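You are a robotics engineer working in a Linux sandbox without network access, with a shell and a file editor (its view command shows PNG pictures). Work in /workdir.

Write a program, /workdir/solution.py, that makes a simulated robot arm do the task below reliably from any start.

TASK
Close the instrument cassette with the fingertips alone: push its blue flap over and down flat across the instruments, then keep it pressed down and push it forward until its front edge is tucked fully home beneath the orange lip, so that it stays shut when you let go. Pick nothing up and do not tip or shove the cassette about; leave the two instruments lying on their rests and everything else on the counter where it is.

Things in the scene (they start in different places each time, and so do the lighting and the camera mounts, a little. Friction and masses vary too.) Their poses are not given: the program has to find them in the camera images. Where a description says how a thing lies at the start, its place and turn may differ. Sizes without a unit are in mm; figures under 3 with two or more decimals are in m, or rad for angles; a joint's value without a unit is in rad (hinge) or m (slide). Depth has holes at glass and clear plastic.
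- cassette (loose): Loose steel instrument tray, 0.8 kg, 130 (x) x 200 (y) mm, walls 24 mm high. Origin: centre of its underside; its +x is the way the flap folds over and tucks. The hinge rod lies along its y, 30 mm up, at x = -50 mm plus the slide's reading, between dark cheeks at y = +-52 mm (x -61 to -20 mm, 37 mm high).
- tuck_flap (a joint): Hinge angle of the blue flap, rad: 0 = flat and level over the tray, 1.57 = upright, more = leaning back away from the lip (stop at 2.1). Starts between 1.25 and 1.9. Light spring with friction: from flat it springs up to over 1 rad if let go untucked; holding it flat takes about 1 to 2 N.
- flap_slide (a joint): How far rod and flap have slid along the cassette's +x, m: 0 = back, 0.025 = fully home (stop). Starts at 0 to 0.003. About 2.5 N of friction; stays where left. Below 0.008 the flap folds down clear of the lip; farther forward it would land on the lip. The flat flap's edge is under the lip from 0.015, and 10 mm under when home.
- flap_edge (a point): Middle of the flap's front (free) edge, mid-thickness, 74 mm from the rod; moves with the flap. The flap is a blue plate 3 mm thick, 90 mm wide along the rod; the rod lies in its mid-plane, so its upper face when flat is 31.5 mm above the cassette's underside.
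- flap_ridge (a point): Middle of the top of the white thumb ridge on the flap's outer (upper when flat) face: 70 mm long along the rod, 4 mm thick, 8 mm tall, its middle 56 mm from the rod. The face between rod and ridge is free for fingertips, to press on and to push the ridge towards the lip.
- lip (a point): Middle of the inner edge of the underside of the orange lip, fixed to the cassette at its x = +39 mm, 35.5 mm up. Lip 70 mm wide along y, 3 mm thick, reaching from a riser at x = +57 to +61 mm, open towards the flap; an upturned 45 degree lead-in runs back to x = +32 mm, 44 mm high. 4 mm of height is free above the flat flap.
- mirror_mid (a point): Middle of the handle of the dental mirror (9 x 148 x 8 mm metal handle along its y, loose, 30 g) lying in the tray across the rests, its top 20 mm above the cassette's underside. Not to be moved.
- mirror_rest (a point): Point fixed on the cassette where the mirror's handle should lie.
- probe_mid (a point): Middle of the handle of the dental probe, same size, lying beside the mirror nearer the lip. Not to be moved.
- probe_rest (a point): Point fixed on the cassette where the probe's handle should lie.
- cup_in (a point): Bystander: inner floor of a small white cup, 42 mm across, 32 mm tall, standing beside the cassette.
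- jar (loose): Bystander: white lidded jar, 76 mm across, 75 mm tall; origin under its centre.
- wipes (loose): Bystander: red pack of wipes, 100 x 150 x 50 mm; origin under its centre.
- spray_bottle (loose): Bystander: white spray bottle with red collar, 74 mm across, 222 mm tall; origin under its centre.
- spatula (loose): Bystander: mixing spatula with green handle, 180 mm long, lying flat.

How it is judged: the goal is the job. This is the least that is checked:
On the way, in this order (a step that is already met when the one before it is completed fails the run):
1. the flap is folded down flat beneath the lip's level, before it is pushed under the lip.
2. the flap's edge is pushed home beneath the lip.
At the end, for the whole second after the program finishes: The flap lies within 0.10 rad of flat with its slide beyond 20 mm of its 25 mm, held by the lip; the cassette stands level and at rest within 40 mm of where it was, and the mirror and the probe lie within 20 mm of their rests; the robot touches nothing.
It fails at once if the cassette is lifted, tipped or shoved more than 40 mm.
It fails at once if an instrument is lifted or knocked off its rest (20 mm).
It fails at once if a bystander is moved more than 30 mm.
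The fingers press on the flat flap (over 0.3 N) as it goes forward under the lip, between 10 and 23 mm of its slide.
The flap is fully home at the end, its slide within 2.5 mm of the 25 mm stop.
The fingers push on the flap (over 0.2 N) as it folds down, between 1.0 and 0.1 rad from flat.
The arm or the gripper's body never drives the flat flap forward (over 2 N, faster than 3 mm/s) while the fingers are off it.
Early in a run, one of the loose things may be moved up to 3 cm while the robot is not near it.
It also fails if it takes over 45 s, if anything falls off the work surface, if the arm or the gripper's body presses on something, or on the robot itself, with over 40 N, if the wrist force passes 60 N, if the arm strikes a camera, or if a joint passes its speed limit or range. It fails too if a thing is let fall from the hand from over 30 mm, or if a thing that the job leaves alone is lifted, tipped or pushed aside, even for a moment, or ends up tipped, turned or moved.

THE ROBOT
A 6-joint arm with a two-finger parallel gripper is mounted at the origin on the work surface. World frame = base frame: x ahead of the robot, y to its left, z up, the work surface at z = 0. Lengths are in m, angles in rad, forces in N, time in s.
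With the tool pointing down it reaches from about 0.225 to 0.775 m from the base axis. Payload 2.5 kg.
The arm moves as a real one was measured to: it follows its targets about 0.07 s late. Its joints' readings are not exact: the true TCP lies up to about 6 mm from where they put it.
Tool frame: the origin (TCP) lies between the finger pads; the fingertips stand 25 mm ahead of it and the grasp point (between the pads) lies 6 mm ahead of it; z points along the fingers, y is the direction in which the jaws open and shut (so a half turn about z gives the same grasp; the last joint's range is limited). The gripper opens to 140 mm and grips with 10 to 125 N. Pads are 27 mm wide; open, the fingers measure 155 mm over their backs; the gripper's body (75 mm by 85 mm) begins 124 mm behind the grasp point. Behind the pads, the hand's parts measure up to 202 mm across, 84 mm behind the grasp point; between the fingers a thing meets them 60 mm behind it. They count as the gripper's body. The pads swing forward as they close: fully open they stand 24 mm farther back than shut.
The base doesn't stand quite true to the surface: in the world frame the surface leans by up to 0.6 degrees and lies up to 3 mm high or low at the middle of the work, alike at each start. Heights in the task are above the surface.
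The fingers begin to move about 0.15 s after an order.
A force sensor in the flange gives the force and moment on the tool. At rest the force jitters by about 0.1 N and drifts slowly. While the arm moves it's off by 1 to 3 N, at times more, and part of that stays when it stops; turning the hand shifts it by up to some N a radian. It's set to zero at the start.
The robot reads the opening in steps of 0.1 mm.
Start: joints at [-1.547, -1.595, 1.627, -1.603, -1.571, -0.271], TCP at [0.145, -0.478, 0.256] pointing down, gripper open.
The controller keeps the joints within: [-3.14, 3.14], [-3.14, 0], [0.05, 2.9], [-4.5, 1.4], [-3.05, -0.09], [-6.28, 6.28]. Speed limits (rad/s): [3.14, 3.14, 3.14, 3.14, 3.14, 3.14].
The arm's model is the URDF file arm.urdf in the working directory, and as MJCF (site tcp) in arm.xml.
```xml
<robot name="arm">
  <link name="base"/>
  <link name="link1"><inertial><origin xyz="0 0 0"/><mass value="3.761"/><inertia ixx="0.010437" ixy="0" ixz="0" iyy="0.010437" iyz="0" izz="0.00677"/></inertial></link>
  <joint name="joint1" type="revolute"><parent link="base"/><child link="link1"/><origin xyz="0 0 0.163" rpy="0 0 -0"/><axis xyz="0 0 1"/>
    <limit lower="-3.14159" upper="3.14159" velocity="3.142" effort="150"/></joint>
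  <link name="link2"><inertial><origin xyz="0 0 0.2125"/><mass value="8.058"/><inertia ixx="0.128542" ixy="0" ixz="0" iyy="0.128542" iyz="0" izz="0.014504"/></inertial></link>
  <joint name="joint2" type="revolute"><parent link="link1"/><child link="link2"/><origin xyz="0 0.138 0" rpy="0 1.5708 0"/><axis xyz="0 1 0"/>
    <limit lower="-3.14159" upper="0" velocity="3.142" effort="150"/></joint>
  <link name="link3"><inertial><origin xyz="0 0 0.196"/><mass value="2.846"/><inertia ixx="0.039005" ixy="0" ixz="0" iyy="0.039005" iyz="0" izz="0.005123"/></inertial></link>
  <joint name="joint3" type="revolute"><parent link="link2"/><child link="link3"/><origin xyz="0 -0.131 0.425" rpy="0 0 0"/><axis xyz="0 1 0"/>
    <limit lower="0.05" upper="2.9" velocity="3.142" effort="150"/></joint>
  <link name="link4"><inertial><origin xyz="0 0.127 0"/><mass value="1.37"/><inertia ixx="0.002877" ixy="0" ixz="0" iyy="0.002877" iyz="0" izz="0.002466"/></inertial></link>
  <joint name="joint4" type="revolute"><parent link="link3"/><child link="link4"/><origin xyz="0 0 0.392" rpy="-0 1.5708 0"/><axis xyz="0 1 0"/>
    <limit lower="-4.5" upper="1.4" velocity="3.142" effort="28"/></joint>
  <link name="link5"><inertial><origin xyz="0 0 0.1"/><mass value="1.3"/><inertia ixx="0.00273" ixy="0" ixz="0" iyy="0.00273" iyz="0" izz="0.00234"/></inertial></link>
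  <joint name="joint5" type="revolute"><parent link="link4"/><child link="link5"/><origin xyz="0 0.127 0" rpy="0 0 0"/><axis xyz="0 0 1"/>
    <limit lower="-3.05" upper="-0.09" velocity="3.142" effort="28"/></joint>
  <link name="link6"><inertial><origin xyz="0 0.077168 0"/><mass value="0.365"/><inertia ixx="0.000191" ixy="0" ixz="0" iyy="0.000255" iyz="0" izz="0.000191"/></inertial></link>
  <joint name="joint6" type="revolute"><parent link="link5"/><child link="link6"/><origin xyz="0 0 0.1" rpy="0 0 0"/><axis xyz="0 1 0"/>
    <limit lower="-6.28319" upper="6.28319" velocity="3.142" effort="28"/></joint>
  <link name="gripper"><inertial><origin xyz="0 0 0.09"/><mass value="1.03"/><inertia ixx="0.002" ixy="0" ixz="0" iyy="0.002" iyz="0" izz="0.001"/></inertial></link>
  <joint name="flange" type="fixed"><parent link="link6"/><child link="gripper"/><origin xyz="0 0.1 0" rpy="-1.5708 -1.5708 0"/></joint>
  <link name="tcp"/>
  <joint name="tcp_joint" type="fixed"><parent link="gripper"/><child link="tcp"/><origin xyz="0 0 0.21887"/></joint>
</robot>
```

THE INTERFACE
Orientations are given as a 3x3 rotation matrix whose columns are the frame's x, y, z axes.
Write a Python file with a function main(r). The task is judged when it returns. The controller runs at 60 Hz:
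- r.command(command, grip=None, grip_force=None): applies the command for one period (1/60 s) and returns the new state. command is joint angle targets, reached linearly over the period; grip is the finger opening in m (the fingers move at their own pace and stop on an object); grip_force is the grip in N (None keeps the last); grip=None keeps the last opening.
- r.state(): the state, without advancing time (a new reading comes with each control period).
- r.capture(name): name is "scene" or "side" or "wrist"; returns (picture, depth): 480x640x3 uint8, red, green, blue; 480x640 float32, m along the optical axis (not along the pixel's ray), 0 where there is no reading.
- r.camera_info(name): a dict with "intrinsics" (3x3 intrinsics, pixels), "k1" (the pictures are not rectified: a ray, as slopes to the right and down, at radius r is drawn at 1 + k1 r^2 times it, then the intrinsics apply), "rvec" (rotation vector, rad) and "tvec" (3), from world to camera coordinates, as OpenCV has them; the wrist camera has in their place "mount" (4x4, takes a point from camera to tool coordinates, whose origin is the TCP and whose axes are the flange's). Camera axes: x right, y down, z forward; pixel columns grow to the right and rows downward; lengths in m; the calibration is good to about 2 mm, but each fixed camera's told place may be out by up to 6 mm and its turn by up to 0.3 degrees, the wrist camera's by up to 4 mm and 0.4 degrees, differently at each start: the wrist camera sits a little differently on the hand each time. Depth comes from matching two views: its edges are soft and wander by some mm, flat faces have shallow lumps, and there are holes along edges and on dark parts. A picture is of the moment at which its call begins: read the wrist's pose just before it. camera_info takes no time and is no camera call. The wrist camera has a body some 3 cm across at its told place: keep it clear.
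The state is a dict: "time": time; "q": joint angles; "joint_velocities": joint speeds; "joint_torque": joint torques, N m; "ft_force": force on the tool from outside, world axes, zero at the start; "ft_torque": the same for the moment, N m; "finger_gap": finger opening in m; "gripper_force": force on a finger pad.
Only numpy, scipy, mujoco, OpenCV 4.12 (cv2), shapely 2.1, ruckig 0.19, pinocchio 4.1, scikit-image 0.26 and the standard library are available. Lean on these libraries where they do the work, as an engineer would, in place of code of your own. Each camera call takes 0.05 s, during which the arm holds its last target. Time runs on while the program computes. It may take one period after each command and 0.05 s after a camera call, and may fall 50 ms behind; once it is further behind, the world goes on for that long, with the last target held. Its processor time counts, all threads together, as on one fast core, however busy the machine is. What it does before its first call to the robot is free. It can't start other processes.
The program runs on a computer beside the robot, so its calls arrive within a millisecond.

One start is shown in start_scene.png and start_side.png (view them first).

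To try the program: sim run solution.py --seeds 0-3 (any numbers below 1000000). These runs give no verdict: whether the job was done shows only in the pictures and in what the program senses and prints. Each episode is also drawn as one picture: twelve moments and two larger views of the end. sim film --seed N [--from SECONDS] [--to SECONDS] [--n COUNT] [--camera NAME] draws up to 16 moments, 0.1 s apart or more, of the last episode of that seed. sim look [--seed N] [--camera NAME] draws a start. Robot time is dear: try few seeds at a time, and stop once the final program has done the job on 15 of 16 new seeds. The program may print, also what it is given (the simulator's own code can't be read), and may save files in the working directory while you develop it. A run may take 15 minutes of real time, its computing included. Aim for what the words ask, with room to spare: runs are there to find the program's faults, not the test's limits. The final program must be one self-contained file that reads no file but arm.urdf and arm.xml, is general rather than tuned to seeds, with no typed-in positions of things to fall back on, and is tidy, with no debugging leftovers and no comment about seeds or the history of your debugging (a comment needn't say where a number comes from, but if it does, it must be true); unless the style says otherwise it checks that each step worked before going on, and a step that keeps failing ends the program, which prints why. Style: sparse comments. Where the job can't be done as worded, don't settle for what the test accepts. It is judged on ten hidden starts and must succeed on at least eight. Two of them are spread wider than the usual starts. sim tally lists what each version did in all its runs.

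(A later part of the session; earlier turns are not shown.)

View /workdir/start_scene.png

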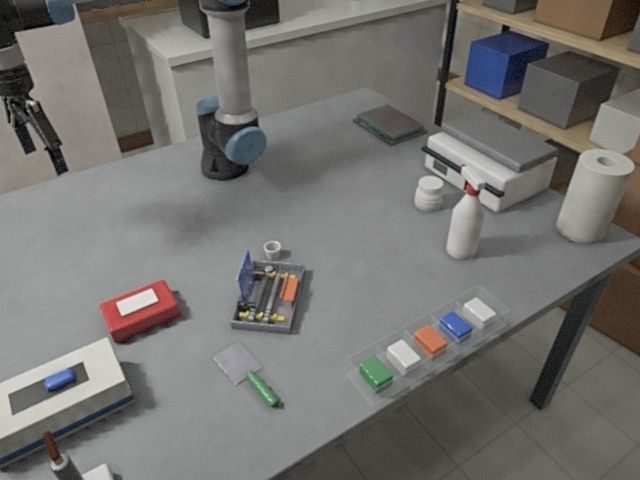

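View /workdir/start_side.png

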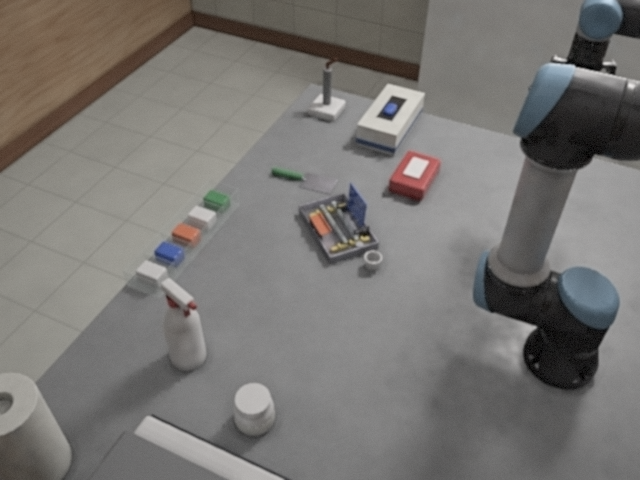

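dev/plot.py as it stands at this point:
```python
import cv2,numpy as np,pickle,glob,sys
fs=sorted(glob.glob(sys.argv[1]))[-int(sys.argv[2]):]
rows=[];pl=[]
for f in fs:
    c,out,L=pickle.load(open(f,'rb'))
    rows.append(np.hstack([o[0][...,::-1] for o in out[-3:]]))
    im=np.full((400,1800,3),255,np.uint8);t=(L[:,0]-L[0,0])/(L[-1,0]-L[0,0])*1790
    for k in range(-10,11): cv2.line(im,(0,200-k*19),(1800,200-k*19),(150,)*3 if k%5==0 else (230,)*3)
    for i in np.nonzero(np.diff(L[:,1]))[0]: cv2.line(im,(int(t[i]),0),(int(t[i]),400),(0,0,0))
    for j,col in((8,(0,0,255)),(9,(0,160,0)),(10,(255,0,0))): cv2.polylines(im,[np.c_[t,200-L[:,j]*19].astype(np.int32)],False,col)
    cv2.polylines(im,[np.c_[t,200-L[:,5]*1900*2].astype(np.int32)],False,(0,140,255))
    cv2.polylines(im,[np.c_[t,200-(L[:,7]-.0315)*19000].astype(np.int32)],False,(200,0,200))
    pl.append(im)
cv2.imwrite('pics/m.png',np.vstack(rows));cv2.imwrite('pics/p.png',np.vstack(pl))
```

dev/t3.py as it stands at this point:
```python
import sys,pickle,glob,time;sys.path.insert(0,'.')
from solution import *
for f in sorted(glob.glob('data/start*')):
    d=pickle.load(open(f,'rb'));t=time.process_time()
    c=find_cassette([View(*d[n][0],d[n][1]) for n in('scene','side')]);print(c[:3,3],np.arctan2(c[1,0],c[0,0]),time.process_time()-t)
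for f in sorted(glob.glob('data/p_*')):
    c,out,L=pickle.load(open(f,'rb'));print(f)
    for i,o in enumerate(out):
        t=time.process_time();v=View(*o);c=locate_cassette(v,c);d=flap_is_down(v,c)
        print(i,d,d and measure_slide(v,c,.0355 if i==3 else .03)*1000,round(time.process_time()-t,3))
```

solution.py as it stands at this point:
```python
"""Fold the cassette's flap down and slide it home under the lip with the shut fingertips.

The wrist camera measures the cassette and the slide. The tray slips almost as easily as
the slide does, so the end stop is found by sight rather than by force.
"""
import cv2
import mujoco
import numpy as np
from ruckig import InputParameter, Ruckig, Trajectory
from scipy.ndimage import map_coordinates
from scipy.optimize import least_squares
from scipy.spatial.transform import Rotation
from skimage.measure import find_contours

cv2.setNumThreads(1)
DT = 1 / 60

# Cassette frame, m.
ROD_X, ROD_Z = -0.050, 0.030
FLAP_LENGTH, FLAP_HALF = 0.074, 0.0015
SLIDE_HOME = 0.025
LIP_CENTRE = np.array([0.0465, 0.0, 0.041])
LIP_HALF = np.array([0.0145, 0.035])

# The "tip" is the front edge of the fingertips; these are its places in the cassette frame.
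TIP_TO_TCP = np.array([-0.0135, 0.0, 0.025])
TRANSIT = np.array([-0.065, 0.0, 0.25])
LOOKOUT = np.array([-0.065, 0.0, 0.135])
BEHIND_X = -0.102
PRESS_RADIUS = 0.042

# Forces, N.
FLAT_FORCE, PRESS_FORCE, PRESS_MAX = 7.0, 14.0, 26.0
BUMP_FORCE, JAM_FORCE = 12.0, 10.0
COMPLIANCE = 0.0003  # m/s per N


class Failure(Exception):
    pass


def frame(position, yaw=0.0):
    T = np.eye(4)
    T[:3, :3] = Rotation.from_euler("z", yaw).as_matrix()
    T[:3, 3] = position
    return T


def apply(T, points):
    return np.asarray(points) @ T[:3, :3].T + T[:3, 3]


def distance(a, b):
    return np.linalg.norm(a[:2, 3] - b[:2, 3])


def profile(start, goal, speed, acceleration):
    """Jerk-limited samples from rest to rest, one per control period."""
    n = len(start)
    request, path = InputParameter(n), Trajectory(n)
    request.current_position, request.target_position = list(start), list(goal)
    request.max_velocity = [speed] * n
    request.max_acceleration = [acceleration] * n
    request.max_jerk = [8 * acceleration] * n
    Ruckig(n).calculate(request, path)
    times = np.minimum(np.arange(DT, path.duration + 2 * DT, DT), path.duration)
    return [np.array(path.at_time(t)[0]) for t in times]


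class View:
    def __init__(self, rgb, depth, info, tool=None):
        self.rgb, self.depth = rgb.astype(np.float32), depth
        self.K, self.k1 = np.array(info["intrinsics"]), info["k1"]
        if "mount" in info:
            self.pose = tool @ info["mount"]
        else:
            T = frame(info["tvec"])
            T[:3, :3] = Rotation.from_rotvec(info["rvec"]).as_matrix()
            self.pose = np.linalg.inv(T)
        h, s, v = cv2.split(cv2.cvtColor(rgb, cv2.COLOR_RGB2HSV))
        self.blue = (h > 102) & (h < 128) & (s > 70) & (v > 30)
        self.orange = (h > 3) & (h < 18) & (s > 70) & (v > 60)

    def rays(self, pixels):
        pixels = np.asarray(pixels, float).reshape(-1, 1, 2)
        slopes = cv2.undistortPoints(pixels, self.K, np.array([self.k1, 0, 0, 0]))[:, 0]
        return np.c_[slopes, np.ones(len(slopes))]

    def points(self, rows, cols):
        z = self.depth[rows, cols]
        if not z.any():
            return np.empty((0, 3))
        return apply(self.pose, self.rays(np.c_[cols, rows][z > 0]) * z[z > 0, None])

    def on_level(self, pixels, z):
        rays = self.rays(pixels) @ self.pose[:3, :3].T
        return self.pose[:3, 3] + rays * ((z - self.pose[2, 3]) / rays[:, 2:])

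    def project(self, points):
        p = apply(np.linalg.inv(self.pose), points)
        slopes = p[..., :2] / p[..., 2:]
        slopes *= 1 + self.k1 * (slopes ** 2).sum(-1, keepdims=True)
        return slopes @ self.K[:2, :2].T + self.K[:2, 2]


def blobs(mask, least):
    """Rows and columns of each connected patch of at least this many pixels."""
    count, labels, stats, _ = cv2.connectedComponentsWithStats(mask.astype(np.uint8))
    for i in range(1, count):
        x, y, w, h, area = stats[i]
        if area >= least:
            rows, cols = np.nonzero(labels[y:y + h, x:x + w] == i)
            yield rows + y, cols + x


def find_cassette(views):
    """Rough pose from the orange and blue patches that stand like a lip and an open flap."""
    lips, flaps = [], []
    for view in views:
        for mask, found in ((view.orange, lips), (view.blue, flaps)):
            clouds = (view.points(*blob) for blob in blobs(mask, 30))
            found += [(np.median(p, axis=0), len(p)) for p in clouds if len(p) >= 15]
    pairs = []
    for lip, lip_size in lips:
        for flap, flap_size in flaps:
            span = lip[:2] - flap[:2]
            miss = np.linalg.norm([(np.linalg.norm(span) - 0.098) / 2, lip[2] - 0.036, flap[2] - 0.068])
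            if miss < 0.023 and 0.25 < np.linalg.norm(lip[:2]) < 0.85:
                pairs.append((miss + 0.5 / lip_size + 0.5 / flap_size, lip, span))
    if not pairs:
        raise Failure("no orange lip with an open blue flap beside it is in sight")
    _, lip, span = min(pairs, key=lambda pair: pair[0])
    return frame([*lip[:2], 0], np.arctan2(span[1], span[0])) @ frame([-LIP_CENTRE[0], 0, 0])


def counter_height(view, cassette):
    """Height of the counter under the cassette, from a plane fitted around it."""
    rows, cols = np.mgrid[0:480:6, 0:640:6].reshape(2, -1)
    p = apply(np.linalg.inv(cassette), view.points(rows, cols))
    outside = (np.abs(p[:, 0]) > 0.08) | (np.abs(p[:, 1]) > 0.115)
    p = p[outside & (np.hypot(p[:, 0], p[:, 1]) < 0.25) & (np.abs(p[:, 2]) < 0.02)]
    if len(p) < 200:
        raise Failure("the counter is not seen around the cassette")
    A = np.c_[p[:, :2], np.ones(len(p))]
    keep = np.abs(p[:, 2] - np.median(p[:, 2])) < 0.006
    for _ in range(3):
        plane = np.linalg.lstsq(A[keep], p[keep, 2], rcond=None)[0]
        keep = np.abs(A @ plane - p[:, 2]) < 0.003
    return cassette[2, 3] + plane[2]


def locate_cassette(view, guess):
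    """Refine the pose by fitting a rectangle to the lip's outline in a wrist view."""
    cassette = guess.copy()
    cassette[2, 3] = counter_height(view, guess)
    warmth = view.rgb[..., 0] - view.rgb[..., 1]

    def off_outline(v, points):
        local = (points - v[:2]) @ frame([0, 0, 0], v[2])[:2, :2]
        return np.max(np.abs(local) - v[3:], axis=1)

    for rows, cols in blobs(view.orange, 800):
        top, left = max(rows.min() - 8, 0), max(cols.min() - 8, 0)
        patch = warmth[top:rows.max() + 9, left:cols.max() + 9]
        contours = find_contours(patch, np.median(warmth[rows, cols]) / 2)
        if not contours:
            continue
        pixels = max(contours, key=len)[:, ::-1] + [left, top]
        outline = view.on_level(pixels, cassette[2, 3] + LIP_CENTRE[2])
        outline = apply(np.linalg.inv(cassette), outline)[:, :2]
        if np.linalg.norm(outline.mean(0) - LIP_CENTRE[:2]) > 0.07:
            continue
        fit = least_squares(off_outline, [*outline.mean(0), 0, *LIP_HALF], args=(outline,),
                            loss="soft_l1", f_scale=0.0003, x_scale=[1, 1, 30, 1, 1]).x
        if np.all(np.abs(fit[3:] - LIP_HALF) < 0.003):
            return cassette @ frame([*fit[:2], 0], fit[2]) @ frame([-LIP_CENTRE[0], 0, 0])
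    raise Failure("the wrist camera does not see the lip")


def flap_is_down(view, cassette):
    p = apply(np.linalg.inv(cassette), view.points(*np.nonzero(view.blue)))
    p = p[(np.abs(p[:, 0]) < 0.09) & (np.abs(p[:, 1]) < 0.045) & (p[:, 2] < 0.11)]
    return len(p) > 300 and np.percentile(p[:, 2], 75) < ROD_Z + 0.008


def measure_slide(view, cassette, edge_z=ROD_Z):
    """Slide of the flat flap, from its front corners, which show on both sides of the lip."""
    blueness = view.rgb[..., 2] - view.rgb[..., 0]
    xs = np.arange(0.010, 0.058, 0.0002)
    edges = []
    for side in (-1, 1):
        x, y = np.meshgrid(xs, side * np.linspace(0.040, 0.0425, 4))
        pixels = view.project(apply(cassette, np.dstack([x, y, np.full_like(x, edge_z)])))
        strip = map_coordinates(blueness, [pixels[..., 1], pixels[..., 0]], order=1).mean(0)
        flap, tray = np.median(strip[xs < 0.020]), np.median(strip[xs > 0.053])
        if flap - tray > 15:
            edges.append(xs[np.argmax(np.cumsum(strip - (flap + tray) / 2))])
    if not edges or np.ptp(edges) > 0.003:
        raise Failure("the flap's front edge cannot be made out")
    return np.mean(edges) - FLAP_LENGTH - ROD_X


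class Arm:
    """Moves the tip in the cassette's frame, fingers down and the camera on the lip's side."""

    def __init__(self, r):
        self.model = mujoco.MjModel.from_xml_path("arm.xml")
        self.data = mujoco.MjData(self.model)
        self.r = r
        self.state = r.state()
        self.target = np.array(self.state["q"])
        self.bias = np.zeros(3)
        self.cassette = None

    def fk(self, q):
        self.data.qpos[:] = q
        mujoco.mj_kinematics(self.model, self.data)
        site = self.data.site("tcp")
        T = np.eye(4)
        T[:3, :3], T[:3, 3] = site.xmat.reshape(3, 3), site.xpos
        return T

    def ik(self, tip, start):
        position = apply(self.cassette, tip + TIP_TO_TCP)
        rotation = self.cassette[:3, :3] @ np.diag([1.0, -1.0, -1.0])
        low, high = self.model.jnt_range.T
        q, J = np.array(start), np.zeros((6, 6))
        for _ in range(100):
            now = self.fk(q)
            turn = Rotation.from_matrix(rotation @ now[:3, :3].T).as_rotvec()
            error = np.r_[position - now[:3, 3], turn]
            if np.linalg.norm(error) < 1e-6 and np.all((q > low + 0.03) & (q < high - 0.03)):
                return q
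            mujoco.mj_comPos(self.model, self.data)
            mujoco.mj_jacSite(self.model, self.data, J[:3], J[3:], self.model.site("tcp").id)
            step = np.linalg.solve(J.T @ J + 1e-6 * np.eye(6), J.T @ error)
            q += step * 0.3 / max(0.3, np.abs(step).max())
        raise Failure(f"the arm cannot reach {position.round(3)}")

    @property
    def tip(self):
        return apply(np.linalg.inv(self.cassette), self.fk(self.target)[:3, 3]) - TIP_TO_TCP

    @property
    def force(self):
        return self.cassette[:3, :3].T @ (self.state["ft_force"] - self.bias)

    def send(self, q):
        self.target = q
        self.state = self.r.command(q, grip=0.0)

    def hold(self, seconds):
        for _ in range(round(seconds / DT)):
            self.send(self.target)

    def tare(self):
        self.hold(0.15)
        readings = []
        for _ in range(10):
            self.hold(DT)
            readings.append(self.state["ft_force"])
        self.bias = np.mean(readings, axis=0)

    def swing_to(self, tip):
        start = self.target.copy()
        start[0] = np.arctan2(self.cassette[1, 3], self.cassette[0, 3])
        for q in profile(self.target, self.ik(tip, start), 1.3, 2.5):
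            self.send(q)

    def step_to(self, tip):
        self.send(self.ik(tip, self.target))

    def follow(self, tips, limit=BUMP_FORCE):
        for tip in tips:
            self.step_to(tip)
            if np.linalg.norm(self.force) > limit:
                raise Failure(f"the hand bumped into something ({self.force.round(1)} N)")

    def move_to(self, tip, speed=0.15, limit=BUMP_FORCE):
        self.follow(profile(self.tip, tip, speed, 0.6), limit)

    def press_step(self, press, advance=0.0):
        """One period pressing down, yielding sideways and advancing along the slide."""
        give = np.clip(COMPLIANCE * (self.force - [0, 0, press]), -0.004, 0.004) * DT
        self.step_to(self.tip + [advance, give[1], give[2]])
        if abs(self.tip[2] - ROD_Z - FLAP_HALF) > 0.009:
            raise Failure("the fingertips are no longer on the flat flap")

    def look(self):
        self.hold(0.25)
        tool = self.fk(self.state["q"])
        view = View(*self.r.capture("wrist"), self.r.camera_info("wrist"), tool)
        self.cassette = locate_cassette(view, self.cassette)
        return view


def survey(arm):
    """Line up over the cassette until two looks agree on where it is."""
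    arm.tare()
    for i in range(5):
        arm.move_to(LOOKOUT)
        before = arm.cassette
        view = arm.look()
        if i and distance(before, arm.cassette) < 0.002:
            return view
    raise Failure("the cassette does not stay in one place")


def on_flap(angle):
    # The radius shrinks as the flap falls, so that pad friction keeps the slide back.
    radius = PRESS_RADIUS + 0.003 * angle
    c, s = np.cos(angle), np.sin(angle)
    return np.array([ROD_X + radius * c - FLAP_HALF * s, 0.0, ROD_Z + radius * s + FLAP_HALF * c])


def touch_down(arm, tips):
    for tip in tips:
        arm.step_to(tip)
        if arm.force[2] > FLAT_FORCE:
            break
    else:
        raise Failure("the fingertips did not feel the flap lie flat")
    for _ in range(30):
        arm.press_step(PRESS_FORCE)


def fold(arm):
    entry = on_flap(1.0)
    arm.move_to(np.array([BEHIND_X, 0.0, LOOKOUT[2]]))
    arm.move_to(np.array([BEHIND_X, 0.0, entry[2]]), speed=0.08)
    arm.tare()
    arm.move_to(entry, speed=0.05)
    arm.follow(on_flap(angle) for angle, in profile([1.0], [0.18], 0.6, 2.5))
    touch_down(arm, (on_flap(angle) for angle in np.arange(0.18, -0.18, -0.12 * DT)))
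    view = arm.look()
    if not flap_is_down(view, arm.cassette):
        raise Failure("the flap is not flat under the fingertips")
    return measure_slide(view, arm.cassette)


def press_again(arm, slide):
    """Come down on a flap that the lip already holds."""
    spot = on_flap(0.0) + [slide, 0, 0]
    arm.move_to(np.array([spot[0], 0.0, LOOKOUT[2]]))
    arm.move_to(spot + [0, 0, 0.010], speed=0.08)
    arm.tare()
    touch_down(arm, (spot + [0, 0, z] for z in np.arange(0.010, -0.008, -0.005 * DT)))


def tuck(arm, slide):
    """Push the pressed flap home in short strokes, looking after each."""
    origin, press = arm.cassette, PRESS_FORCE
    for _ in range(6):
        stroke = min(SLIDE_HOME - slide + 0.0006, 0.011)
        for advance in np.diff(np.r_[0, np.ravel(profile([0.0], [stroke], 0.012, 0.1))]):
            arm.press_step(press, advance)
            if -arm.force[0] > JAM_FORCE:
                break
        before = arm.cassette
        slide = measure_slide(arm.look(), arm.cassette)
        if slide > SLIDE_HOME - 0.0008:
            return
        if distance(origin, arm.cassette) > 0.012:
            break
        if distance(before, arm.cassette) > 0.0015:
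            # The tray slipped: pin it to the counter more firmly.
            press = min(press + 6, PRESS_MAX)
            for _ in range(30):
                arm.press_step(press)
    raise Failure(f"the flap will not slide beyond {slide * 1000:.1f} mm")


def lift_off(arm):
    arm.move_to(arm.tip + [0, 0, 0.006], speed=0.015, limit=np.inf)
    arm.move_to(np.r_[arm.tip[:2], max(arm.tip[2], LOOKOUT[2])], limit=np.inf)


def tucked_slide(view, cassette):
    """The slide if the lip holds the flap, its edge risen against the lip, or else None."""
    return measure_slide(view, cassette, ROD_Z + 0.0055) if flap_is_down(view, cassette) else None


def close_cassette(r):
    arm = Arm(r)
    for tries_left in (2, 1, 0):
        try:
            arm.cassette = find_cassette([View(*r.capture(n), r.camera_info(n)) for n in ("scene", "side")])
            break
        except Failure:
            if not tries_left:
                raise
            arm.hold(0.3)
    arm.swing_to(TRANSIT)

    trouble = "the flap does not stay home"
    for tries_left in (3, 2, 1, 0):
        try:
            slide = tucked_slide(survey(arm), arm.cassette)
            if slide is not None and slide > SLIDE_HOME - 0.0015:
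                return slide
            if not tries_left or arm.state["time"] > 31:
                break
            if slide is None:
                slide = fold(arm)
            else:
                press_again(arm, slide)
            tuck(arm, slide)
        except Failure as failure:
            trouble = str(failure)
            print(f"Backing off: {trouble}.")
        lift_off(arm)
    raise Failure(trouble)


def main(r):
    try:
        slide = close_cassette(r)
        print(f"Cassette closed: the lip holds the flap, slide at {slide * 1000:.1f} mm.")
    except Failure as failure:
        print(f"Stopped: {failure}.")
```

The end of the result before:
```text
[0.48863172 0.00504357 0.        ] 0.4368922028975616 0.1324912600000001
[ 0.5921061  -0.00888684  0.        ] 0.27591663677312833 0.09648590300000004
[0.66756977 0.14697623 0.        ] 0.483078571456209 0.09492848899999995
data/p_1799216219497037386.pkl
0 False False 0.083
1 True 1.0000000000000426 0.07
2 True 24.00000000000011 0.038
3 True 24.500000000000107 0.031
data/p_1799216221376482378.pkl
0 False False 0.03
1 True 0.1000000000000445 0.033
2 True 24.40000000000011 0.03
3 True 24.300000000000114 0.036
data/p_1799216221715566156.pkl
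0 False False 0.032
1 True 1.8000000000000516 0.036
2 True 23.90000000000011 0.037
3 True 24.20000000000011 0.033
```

```bash
cd /workdir; python3 - <<'E'
s=open('solution.py').read()
s=s.replace("SLIDE_HOME = 0.025\n","SLIDE_HOME = 0.025\nSLIDE_BIAS = 0.0007  # how far short the camera reads a flap that is against its stop\n")
s=s.replace("- FLAP_LENGTH - ROD_X\n","- FLAP_LENGTH - ROD_X + SLIDE_BIAS\n")
open('solution.py','w').write(s)
E
cat > dev/wrap.py <<'E'

import pickle,time
_out=[];_log=[];_c=[]
_look,_send,_ms,_main=Arm.look,Arm.send,measure_slide,main
def look(a):
    v=_look(a);_out.append((v.rgb.astype(np.uint8),));c=a.cassette
    print(f"t={a.state['time']:.1f} pose",(c[:3,3]*1000).round(1),np.degrees(np.arctan2(c[1,0],c[0,0])).round(1),'tip',(a.tip*1000).round(1),'f',a.force.round(1));return v
def send(a,q):
    _send(a,q)
    if _out: t=a.tip;_log.append([a.state['time'],len(_out),*t,*t,*a.force])
def measure_slide(*k):
    s=_ms(*k);print('   slide',round(s*1000,1));return s
Arm.look,Arm.send=look,send
def main(r):
    _main(r);pickle.dump((None,[_out[1],_out[2],_out[-1]] if len(_out)>2 else _out,np.array(_log)),open(f'/workdir/data/r_{time.time_ns()}.pkl','wb'))
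E
cat solution.py dev/wrap.py > dev/logged.py; sim run dev/logged.py --seeds 3-6; python3 dev/plot.py 'data/r_*' 4
```

View /workdir/pics/p.png

View /workdir/pics/m.png

```text
seed 3: ran (21.35 s)
  peaks (forces smoothed over 0.04 s; joint_speed as a share of its limit): {'wrist_N': 16.45, 'joint_speed': 0.41}
  printed:
    t=3.4 pose [489.8   5.6   3.7] 22.9 tip [-67.5  -3.2 131.3] f [ 0.  -0.1  0.4]
    t=4.0 pose [489.8   5.9   3.7] 22.7 tip [-65.1  -0.6 135. ] f [ 0.2  0.5 -0.1]
    t=12.5 pose [489.8   6.8   3.7] 22.6 tip [-8.6 -0.6 28.2] f [-1.1  1.4 13.3]
       slide 1.0
    t=14.0 pose [490.    6.9   3.8] 22.8 tip [ 2.2 -0.3 28.1] f [-3.1  0.7 14.3]
       slide 11.6
    t=15.5 pose [489.9   7.2   3.7] 22.6 tip [13.2 -0.4 28.3] f [-2.9  0.4 14. ]
       slide 22.6
    t=16.3 pose [490.1   7.4   3.8] 22.6 tip [15.9 -0.4 28.3] f [-4.3 -0.2 14.9]
       slide 25.2
    t=19.4 pose [490.5   6.    3.7] 22.8 tip [-64.7   1.8 135. ] f [-0.  -0.2  0.4]
    t=20.0 pose [490.4   5.9   3.7] 22.9 tip [-6.49e+01  1.00e-01  1.35e+02] f [0.1 0.8 0.8]
       slide 25.0
    Cassette closed: the lip holds the flap, slide at 25.0 mm.
seed 4: ran (20.32 s)
  peaks (forces smoothed over 0.04 s; joint_speed as a share of its limit): {'wrist_N': 16.37, 'joint_speed': 0.41}
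  printed:
    t=3.3 pose [ 5.969e+02 -1.104e+02  3.000e-01] 15.9 tip [-69.8   1.4 134.7] f [0.2 0.2 1. ]
    t=4.0 pose [ 5.970e+02 -1.103e+02  4.000e-01] 15.6 tip [-65.1  -0.4 134.9] f [0.2 0.7 0.1]
    t=11.5 pose [ 5.971e+02 -1.096e+02  5.000e-01] 15.8 tip [-8.3 -0.3 32.6] f [-1.9  1.9 12.6]
       slide 1.1
    t=13.0 pose [ 5.971e+02 -1.093e+02  5.000e-01] 15.6 tip [ 2.7 -0.2 32.5] f [-3.   0.8 14.1]
       slide 11.8
    t=14.5 pose [ 5.970e+02 -1.093e+02  5.000e-01] 15.5 tip [13.7 -0.1 32.6] f [-3.1  0.1 14.1]
       slide 22.8
    t=15.3 pose [ 597.3 -109.2    0.6] 15.5 tip [16.2 -0.1 32.5] f [-5.1  0.4 14.8]
       slide 25.0
    t=18.4 pose [ 5.973e+02 -1.103e+02  4.000e-01] 15.7 tip [-64.6   1.4 135.3] f [ 0.7 -0.3  0. ]
    t=19.0 pose [ 5.973e+02 -1.104e+02  4.000e-01] 15.8 tip [-65.1   0.2 134.9] f [0.5 0.1 0.3]
       slide 24.8
    Cassette closed: the lip holds the flap, slide at 24.8 mm.
seed 5: ran (20.63 s)
  peaks (forces smoothed over 0.04 s; joint_speed as a share of its limit): {'wrist_N': 16.68, 'joint_speed': 0.41}
  printed:
    t=3.3 pose [ 4.976e+02 -4.690e+01  3.000e-01] 15.4 tip [-69.9 -10.2 134.7] f [-0.1  0.3  0.1]
    t=4.0 pose [ 4.975e+02 -4.710e+01  4.000e-01] 15.6 tip [-64.8   0.4 134.9] f [-0.4  0.2 -0.3]
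    t=11.8 pose [ 4.974e+02 -4.590e+01  4.000e-01] 15.6 tip [-8.2 -0.9 31.6] f [-1.6  1.9 13.1]
       slide 1.6
    t=13.3 pose [ 4.975e+02 -4.570e+01  4.000e-01] 15.7 tip [ 2.7 -0.6 31.7] f [-2.9  0.9 13.8]
       slide 11.9
    t=14.8 pose [ 4.974e+02 -4.540e+01  4.000e-01] 15.6 tip [13.7 -0.7 31.7] f [-3.   0.5 14.1]
       slide 23.2
    t=15.6 pose [ 4.977e+02 -4.530e+01  4.000e-01] 15.7 tip [15.8 -0.6 31.8] f [-5.4  0.2 14.9]
       slide 25.0
    t=18.7 pose [ 4.982e+02 -4.720e+01  4.000e-01] 15.8 tip [-65.    2.1 135. ] f [-0.2 -0.   0.5]
    t=19.3 pose [ 4.983e+02 -4.710e+01  4.000e-01] 15.8 tip [-6.51e+01 -1.00e-01  1.35e+02] f [0.1 0.2 0.5]
       slide 25.0
    Cassette closed: the lip holds the flap, slide at 25.0 mm.
seed 6: ran (21.98 s)
  peaks (forces smoothed over 0.04 s; joint_speed as a share of its limit): {'wrist_N': 17.92, 'joint_speed': 0.41}
  printed:
    t=3.6 pose [582.9  65.4   7. ] -8.5 tip [-67.1  -5.4 128. ] f [ 0.5 -0.1  0.4]
    t=4.3 pose [582.8  65.7   7.1] -8.6 tip [-64.9  -0.4 134.9] f [ 0.5  0.5 -0.2]
    t=13.3 pose [583.1  65.8   6.6] -8.4 tip [-8.8 -0.2 26. ] f [-1.6 -0.4 13. ]
       slide 2.3
    t=14.8 pose [583.4  65.9   6.6] -8.5 tip [ 1.9 -0.3 26. ] f [-3.4  0.6 14.1]
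       slide 12.8
    t=16.3 pose [583.3  65.9   6.6] -8.4 tip [13.1 -0.2 26.1] f [-2.5  0.3 13.9]
       slide 24.0
    t=17.0 pose [583.5  65.9   6.7] -8.4 tip [14.4 -0.2 26.1] f [-5.5 -0.  15.7]
       slide 24.9
    t=20.1 pose [583.   65.5   7.1] -8.4 tip [-64.6   0.6 134.6] f [0.4 0.8 0.6]
    t=20.6 pose [583.2  65.4   7.2] -8.4 tip [-6.520e+01  1.000e-01  1.349e+02] f [0.2 0.2 0.7]
       slide 25.1
    Cassette closed: the lip holds the flap, slide at 25.1 mm.
seed 3 drawn, picture: /workdir/pics/film_13_3.png
seed 4 drawn, picture: /workdir/pics/film_13_4.png
seed 5 drawn, picture: /workdir/pics/film_13_5.png
seed 6 drawn, picture: /workdir/pics/film_13_6.png
4 run
```

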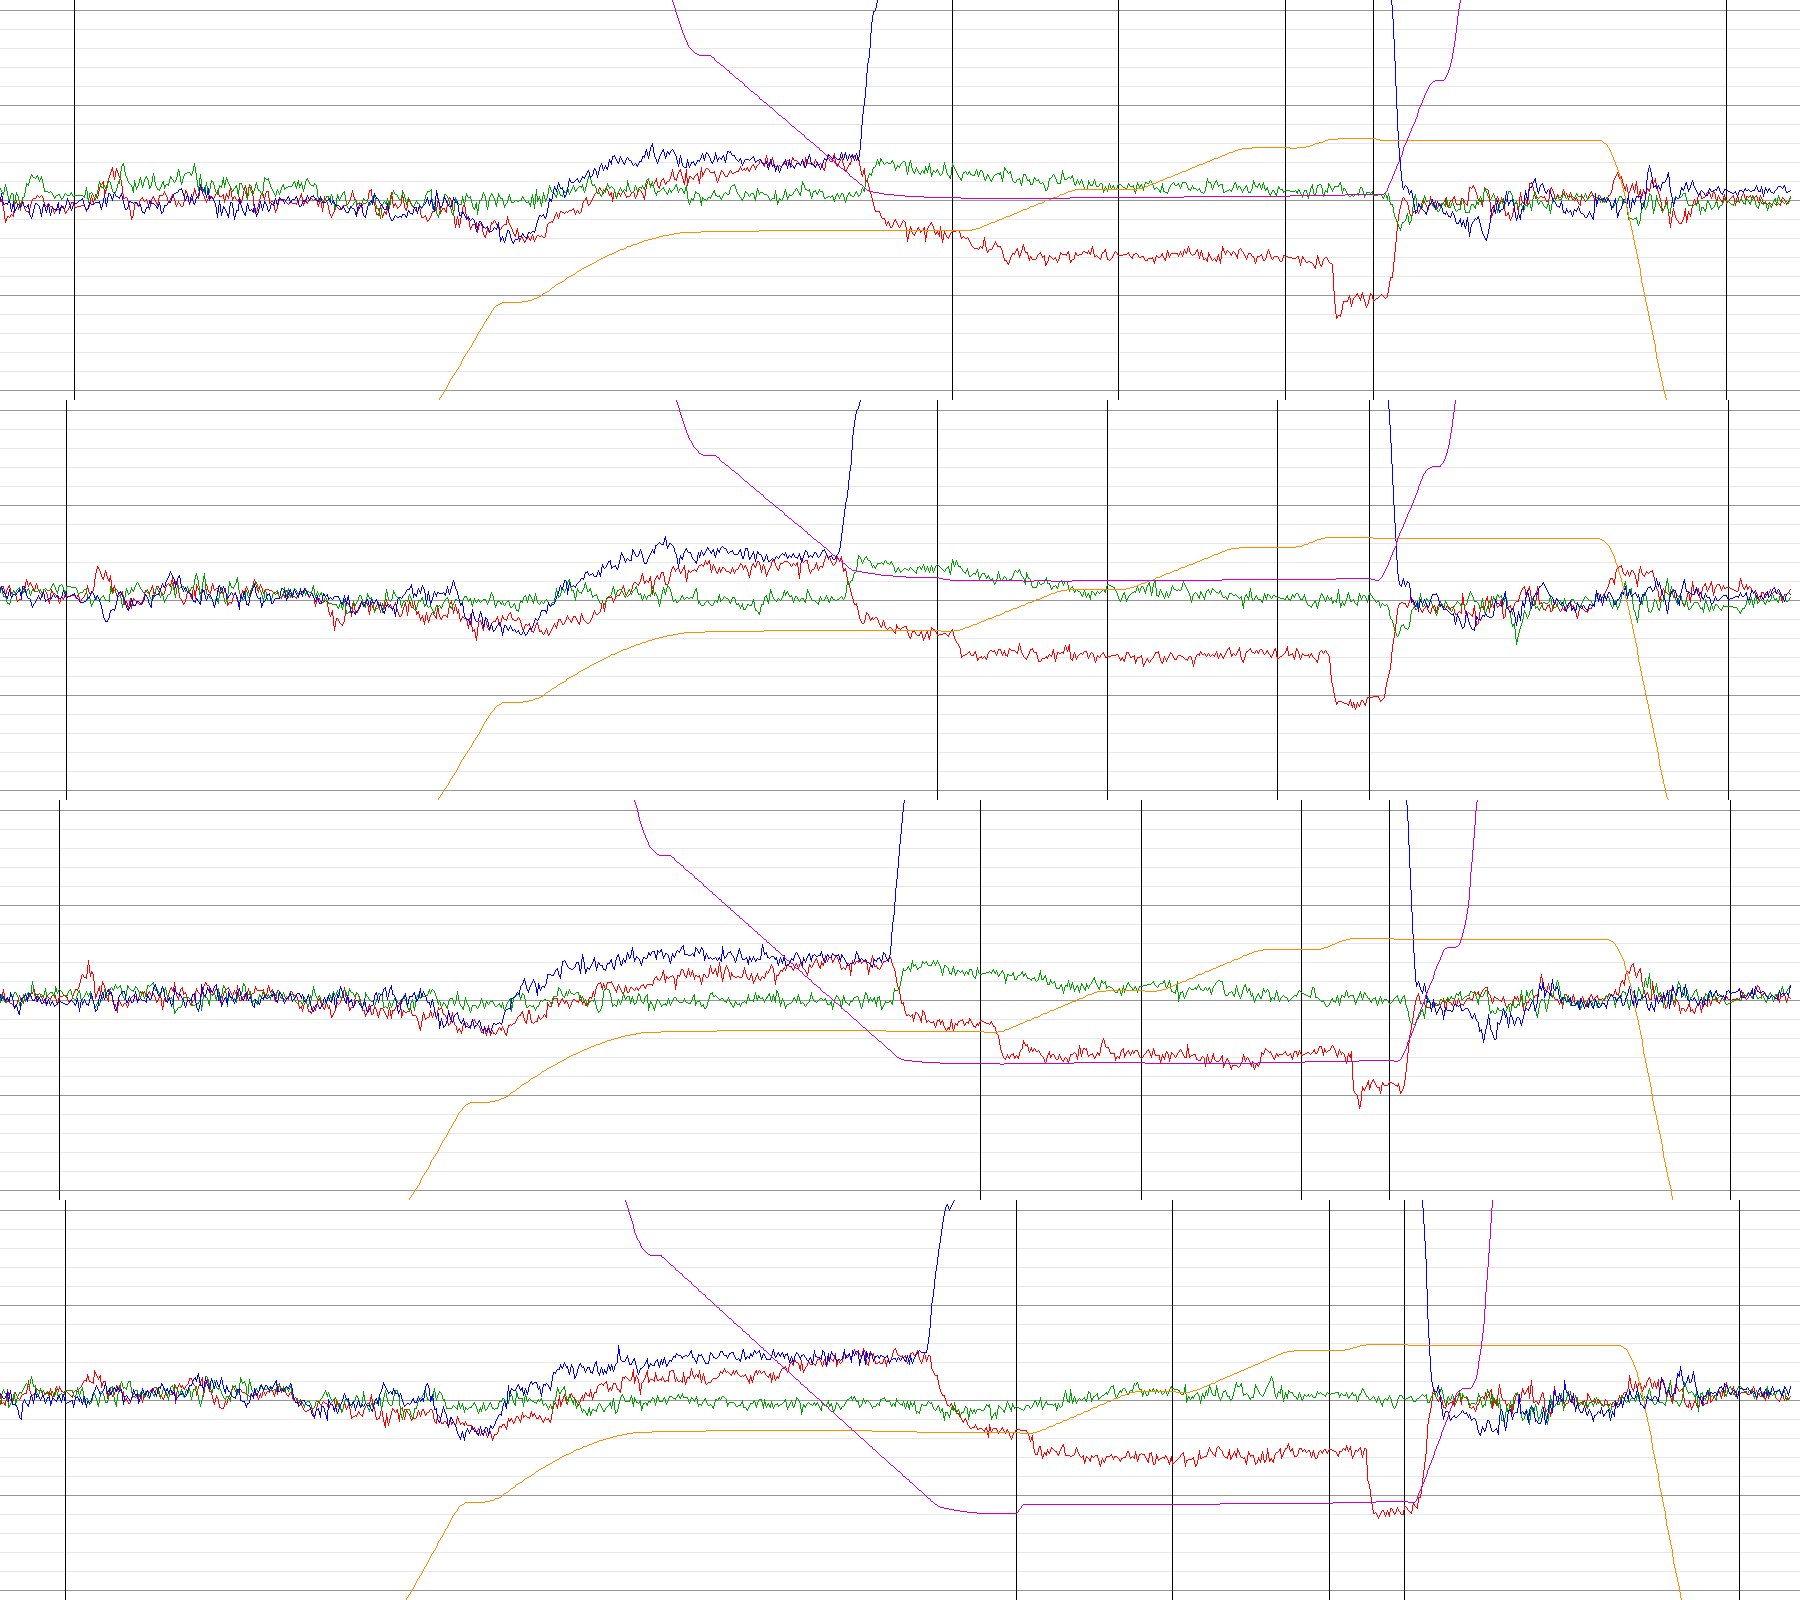

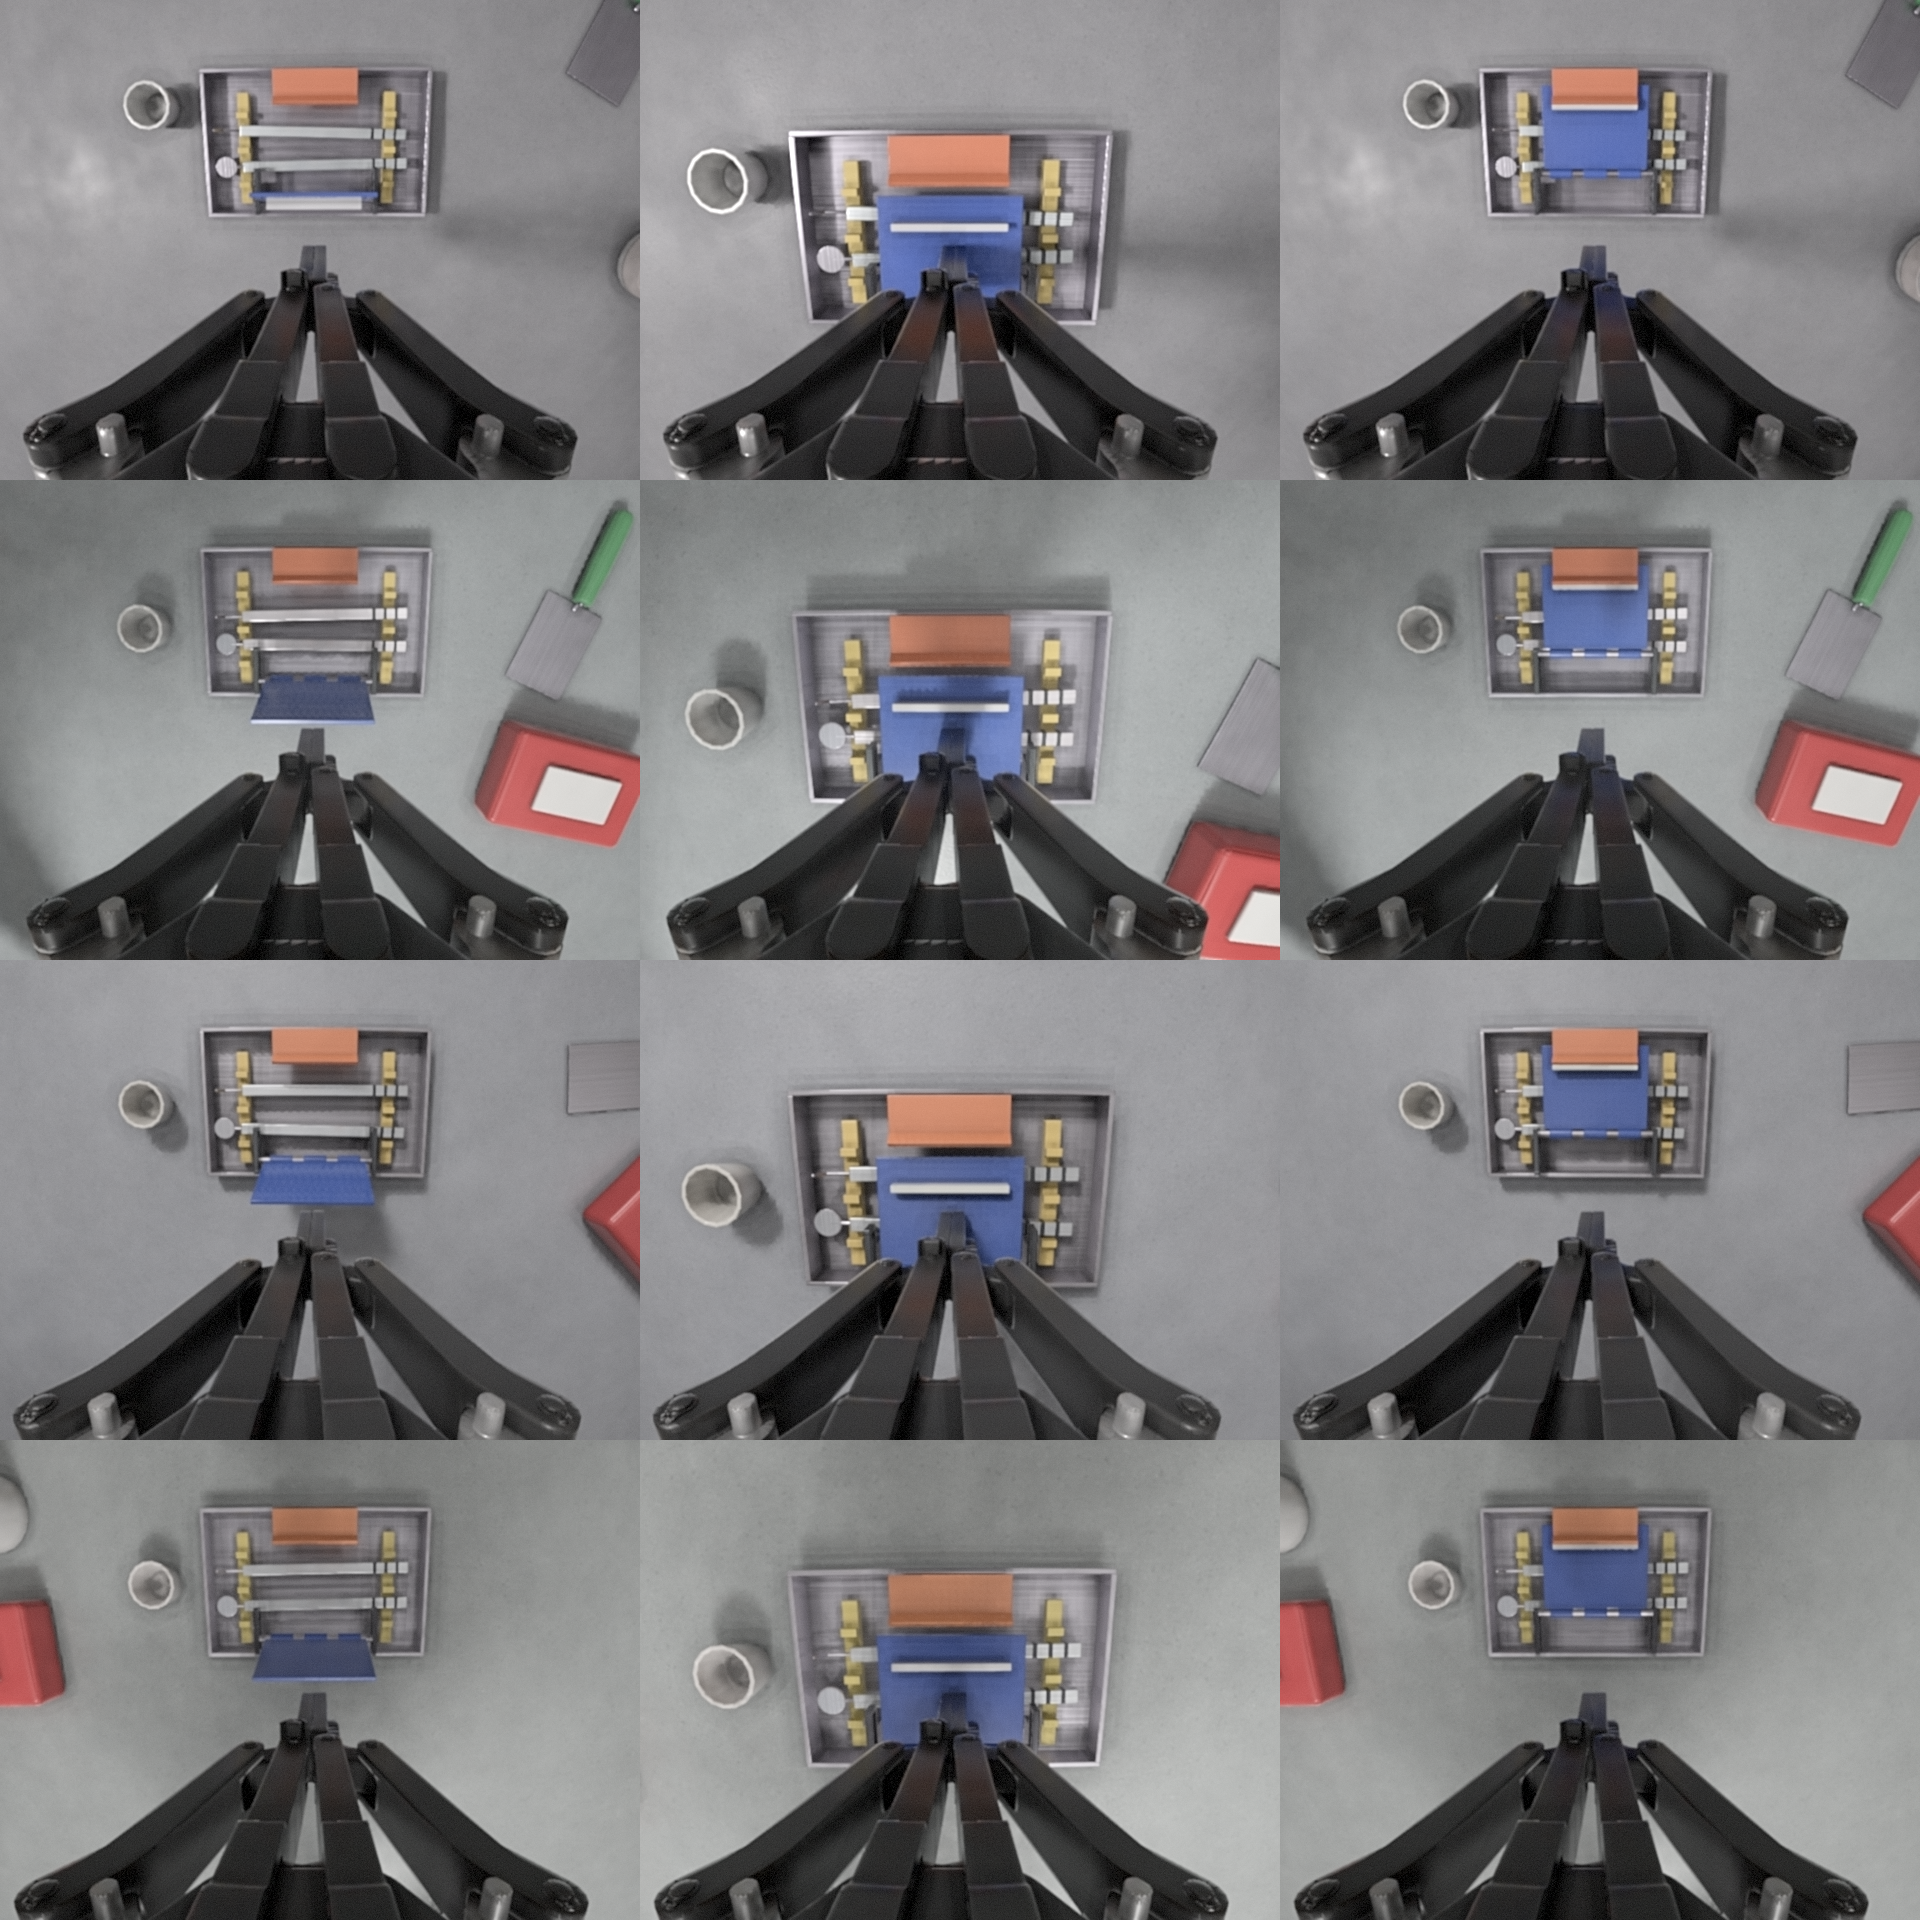

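```bash
cd /workdir; python3 - <<'E'
s=open('solution.py').read()
def rep(a,b):
    global s
    assert s.count(a)==1,a
    s=s.replace(a,b)
a=s.index("def flap_is_down");b=s.index("def measure_slide")
s=s[:a]+'''def flap_is_down(view, cassette):
    """Whether blue lies at the flat flap's height on both sides of the fingers."""
    x, y = np.meshgrid(np.linspace(-0.015, 0.0, 8), np.outer([-1, 1], np.linspace(0.02, 0.04, 8)))
    spots = np.c_[x.ravel(), y.ravel(), np.full(x.size, ROD_Z + FLAP_HALF)]
    cols, rows = np.clip(view.project(apply(cassette, spots)).round().astype(int), 0, [639, 479]).T
    heights = view.points(rows, cols)[:, 2] - cassette[2, 3]
    return (len(heights) > 10 and abs(np.median(heights) - ROD_Z - FLAP_HALF) < 0.006
            and np.median(view.blueness[rows, cols]) > 15)


'''+s[b:]
rep("    blueness = view.rgb[..., 2] - view.rgb[..., 0]\n","")
rep("map_coordinates(blueness,","map_coordinates(view.blueness,")
rep("    warmth = view.rgb[..., 0] - view.rgb[..., 1]\n","")
rep("patch = warmth[","patch = view.warmth[")
rep("np.median(warmth[","np.median(view.warmth[")
rep("        self.rgb, self.depth = rgb.astype(np.float32), depth\n","        self.depth = depth\n")
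rep("        h, s, v = cv2.split","        red, green, blue = cv2.split(rgb.astype(np.float32))\n        self.warmth, self.blueness = red - green, blue - red\n        h, s, v = cv2.split")
rep("FLAP_HALF) > 0.009:","FLAP_HALF) > 0.012:")
rep("profile([1.0], [0.18], 0.6, 2.5)","profile([1.0], [0.22], 0.6, 2.5)")
rep("np.arange(0.18, -0.18, -0.12 * DT)","np.arange(0.22, -0.24, -0.13 * DT)")
rep("spot + [0, 0, 0.010], speed","spot + [0, 0, 0.012], speed")
rep("np.arange(0.010, -0.008, -0.005 * DT)","np.arange(0.012, -0.010, -0.0055 * DT)")
rep('''    return measure_slide(view, arm.cassette)
''','''    return measure_slide(view, arm.cassette)
''')
rep('''    trouble = "the flap does not stay home"
''','''    origin, trouble = None, "the flap does not stay home"
''')
rep('''            slide = tucked_slide(survey(arm), arm.cassette)
''','''            view = survey(arm)
            if origin is None:
                origin = arm.cassette
            shift = distance(origin, arm.cassette)
            slide = tucked_slide(view, arm.cassette)
''')
rep("                return slide\n            if not tries_left or arm.state[\"time\"] > 31:","                return slide, shift\n            if not tries_left or shift > 0.02 or arm.state[\"time\"] > LAST_START:")
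rep("DT = 1 / 60\n","DT = 1 / 60\nLAST_START = 27.0  # s; a later attempt would not finish in time\n")
rep("slide = close_cassette(r)","slide, shift = close_cassette(r)")
rep('''print(f"Cassette closed: the lip holds the flap, slide at {slide * 1000:.1f} mm.")''','''print(f"Closed: the lip holds the flap, slide {slide * 1000:.1f} mm, tray moved {shift * 1000:.1f} mm.")''')
open('solution.py','w').write(s)
E
python3 dev/t3.py | tail -15
cat > dev/t4.py <<'E'
import sys,pickle,glob;sys.path.insert(0,'.')
from solution import *
c,out,L=pickle.load(open(sorted(glob.glob('data/p_*'))[0],'rb'));v=View(*out[0])
for yaw in(-.7,-.5,-.3,.3,.5,.7):
    try: print(yaw,np.abs(locate_cassette(v,c@frame([.0465,0,0])@frame([.02,.02,.008],yaw)@frame([-.0465,0,0]))-c).max().round(4))
    except Failure as e: print(yaw,e)
class R:
    def state(s):return dict(q=[-1.547, -1.595, 1.627, -1.603, -1.571, -0.271])
    def command(s,q,grip): T=a.fk(q);s.z.append(T[2,3]);return {}
for x in(.38,.55,.72):
  for y in(-.25,0,.25):
    row=[]
    for yaw in(-3,-2,-1.2,0,1.2,2,3):
        r=R();r.z=[];a=Arm(r);a.cassette=frame([x,y,0],yaw)
        try:
            a.swing_to(TRANSIT);q=a.target
            for t in(LOOKOUT,np.array([BEHIND_X,0,.068]),np.array([.03,0,.03])):q=a.ik(t,q)
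            row.append(f'{min(r.z):.2f}/{len(r.z)/60:.1f}s')
        except Failure as e: row.append('X')
    print(x,y,row)
E
python3 dev/t4.py
sed -i 's/_out.append((v.rgb.astype(np.uint8),))/_out.append((cv2.cvtColor(np.clip(v.blueness+100,0,255).astype(np.uint8),cv2.COLOR_GRAY2RGB),))/' dev/wrap.py
(cat solution.py dev/wrap.py; cat <<'E'
_tuck=tuck;_n=[]
def tuck(arm,slide):
    if _n: return _tuck(arm,slide)
    _n.append(1)
    for _ in range(100): arm.press_step(PRESS_FORCE,(0.019-slide)/100)
    raise Failure("injected")
E
) > dev/fault.py; sim run dev/fault.py --seeds 7
```

```text
data/p_1799216219497037386.pkl
0 False False 0.049
1 True 1.7000000000000426 0.037
2 True 24.70000000000011 0.026
3 True 25.200000000000106 0.025
data/p_1799216221376482378.pkl
0 False False 0.03
1 True 0.8000000000000445 0.025
2 True 25.100000000000108 0.023
3 True 25.000000000000114 0.014
data/p_1799216221715566156.pkl
0 False False 0.016
1 True 2.5000000000000515 0.017
2 True 24.600000000000108 0.015
3 True 24.90000000000011 0.013
-0.7 0.0
-0.5 0.0
-0.3 0.0
0.3 0.0003
0.5 0.0005
0.7 0.0006
0.38 -0.25 ['0.26/2.6s', '0.26/1.9s', '0.26/1.2s', '0.26/1.3s', '0.26/2.2s', '0.26/2.7s', '0.26/2.8s']
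0.38 0 ['0.26/3.2s', '0.26/2.3s', '0.26/1.7s', '0.26/1.5s', '0.26/1.8s', '0.26/2.4s', '0.26/3.0s']
0.38 0.25 ['0.26/2.8s', '0.26/2.7s', '0.26/2.2s', '0.26/2.1s', '0.26/1.9s', '0.26/1.9s', '0.26/2.6s']
0.55 -0.25 ['0.26/2.8s', '0.26/2.0s', '0.26/1.4s', '0.26/1.3s', '0.26/2.0s', '0.26/2.5s', '0.26/3.0s']
0.55 0 ['0.26/3.1s', '0.26/2.3s', '0.26/1.8s', '0.26/1.6s', '0.26/1.7s', '0.26/2.3s', '0.26/3.0s']
0.55 0.25 ['0.26/2.8s', '0.26/2.6s', '0.26/2.1s', '0.26/2.0s', '0.26/1.9s', '0.26/1.9s', '0.26/2.6s']
0.72 -0.25 ['X', '0.25/2.1s', '0.25/1.5s', '0.26/1.4s', '0.25/1.9s', 'X', 'X']
0.72 0 ['0.26/3.1s', '0.26/2.4s', '0.26/1.8s', '0.26/1.7s', '0.26/1.6s', '0.26/2.2s', '0.26/2.9s']
0.72 0.25 ['X', 'X', '0.25/2.1s', '0.26/2.0s', '0.26/1.9s', '0.25/1.9s', 'X']
seed 7: ran (30.18 s)
  peaks (forces smoothed over 0.04 s; joint_speed as a share of its limit): {'wrist_N': 16.82, 'joint_speed': 0.41}
  printed:
    t=3.6 pose [512.8  57.1   4.2] -10.7 tip [-65.6  -2.2 130.8] f [-0.2  0.   0.4]
    t=4.2 pose [512.8  57.2   4.3] -10.6 tip [-6.500e+01  1.000e-01  1.349e+02] f [-0.3 -0.2 -0.1]
    t=12.9 pose [513.2  57.5   4. ] -10.5 tip [-8.6 -0.4 28. ] f [-2.2 -0.3 13.9]
       slide 2.4
    Backing off: injected.
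    t=17.6 pose [512.6  57.1   4.3] -10.4 tip [-64.5   0.6 134.7] f [ 0.1 -0.3 -0.1]
    t=18.1 pose [512.6  57.    4.3] -10.4 tip [-64.9   0.  135. ] f [ 0.  -0.2  0.1]
       slide 19.4
    t=25.2 pose [513.6  57.6   4. ] -10.5 tip [16.7 -0.8 28.2] f [-4.6  0.  15.2]
       slide 25.2
    t=28.3 pose [513.1  57.    4.3] -10.4 tip [-64.7   0.8 134.6] f [ 0.  -0.1  0.5]
    t=28.8 pose [513.   56.9   4.3] -10.4 tip [-64.9   0.2 135. ] f [-0.2  0.6  0.3]
       slide 25.2
    Closed: the lip holds the flap, slide 25.2 mm, tray moved 0.3 mm.
seed 7 drawn, picture: /workdir/pics/film_14_7.png
1 run
```

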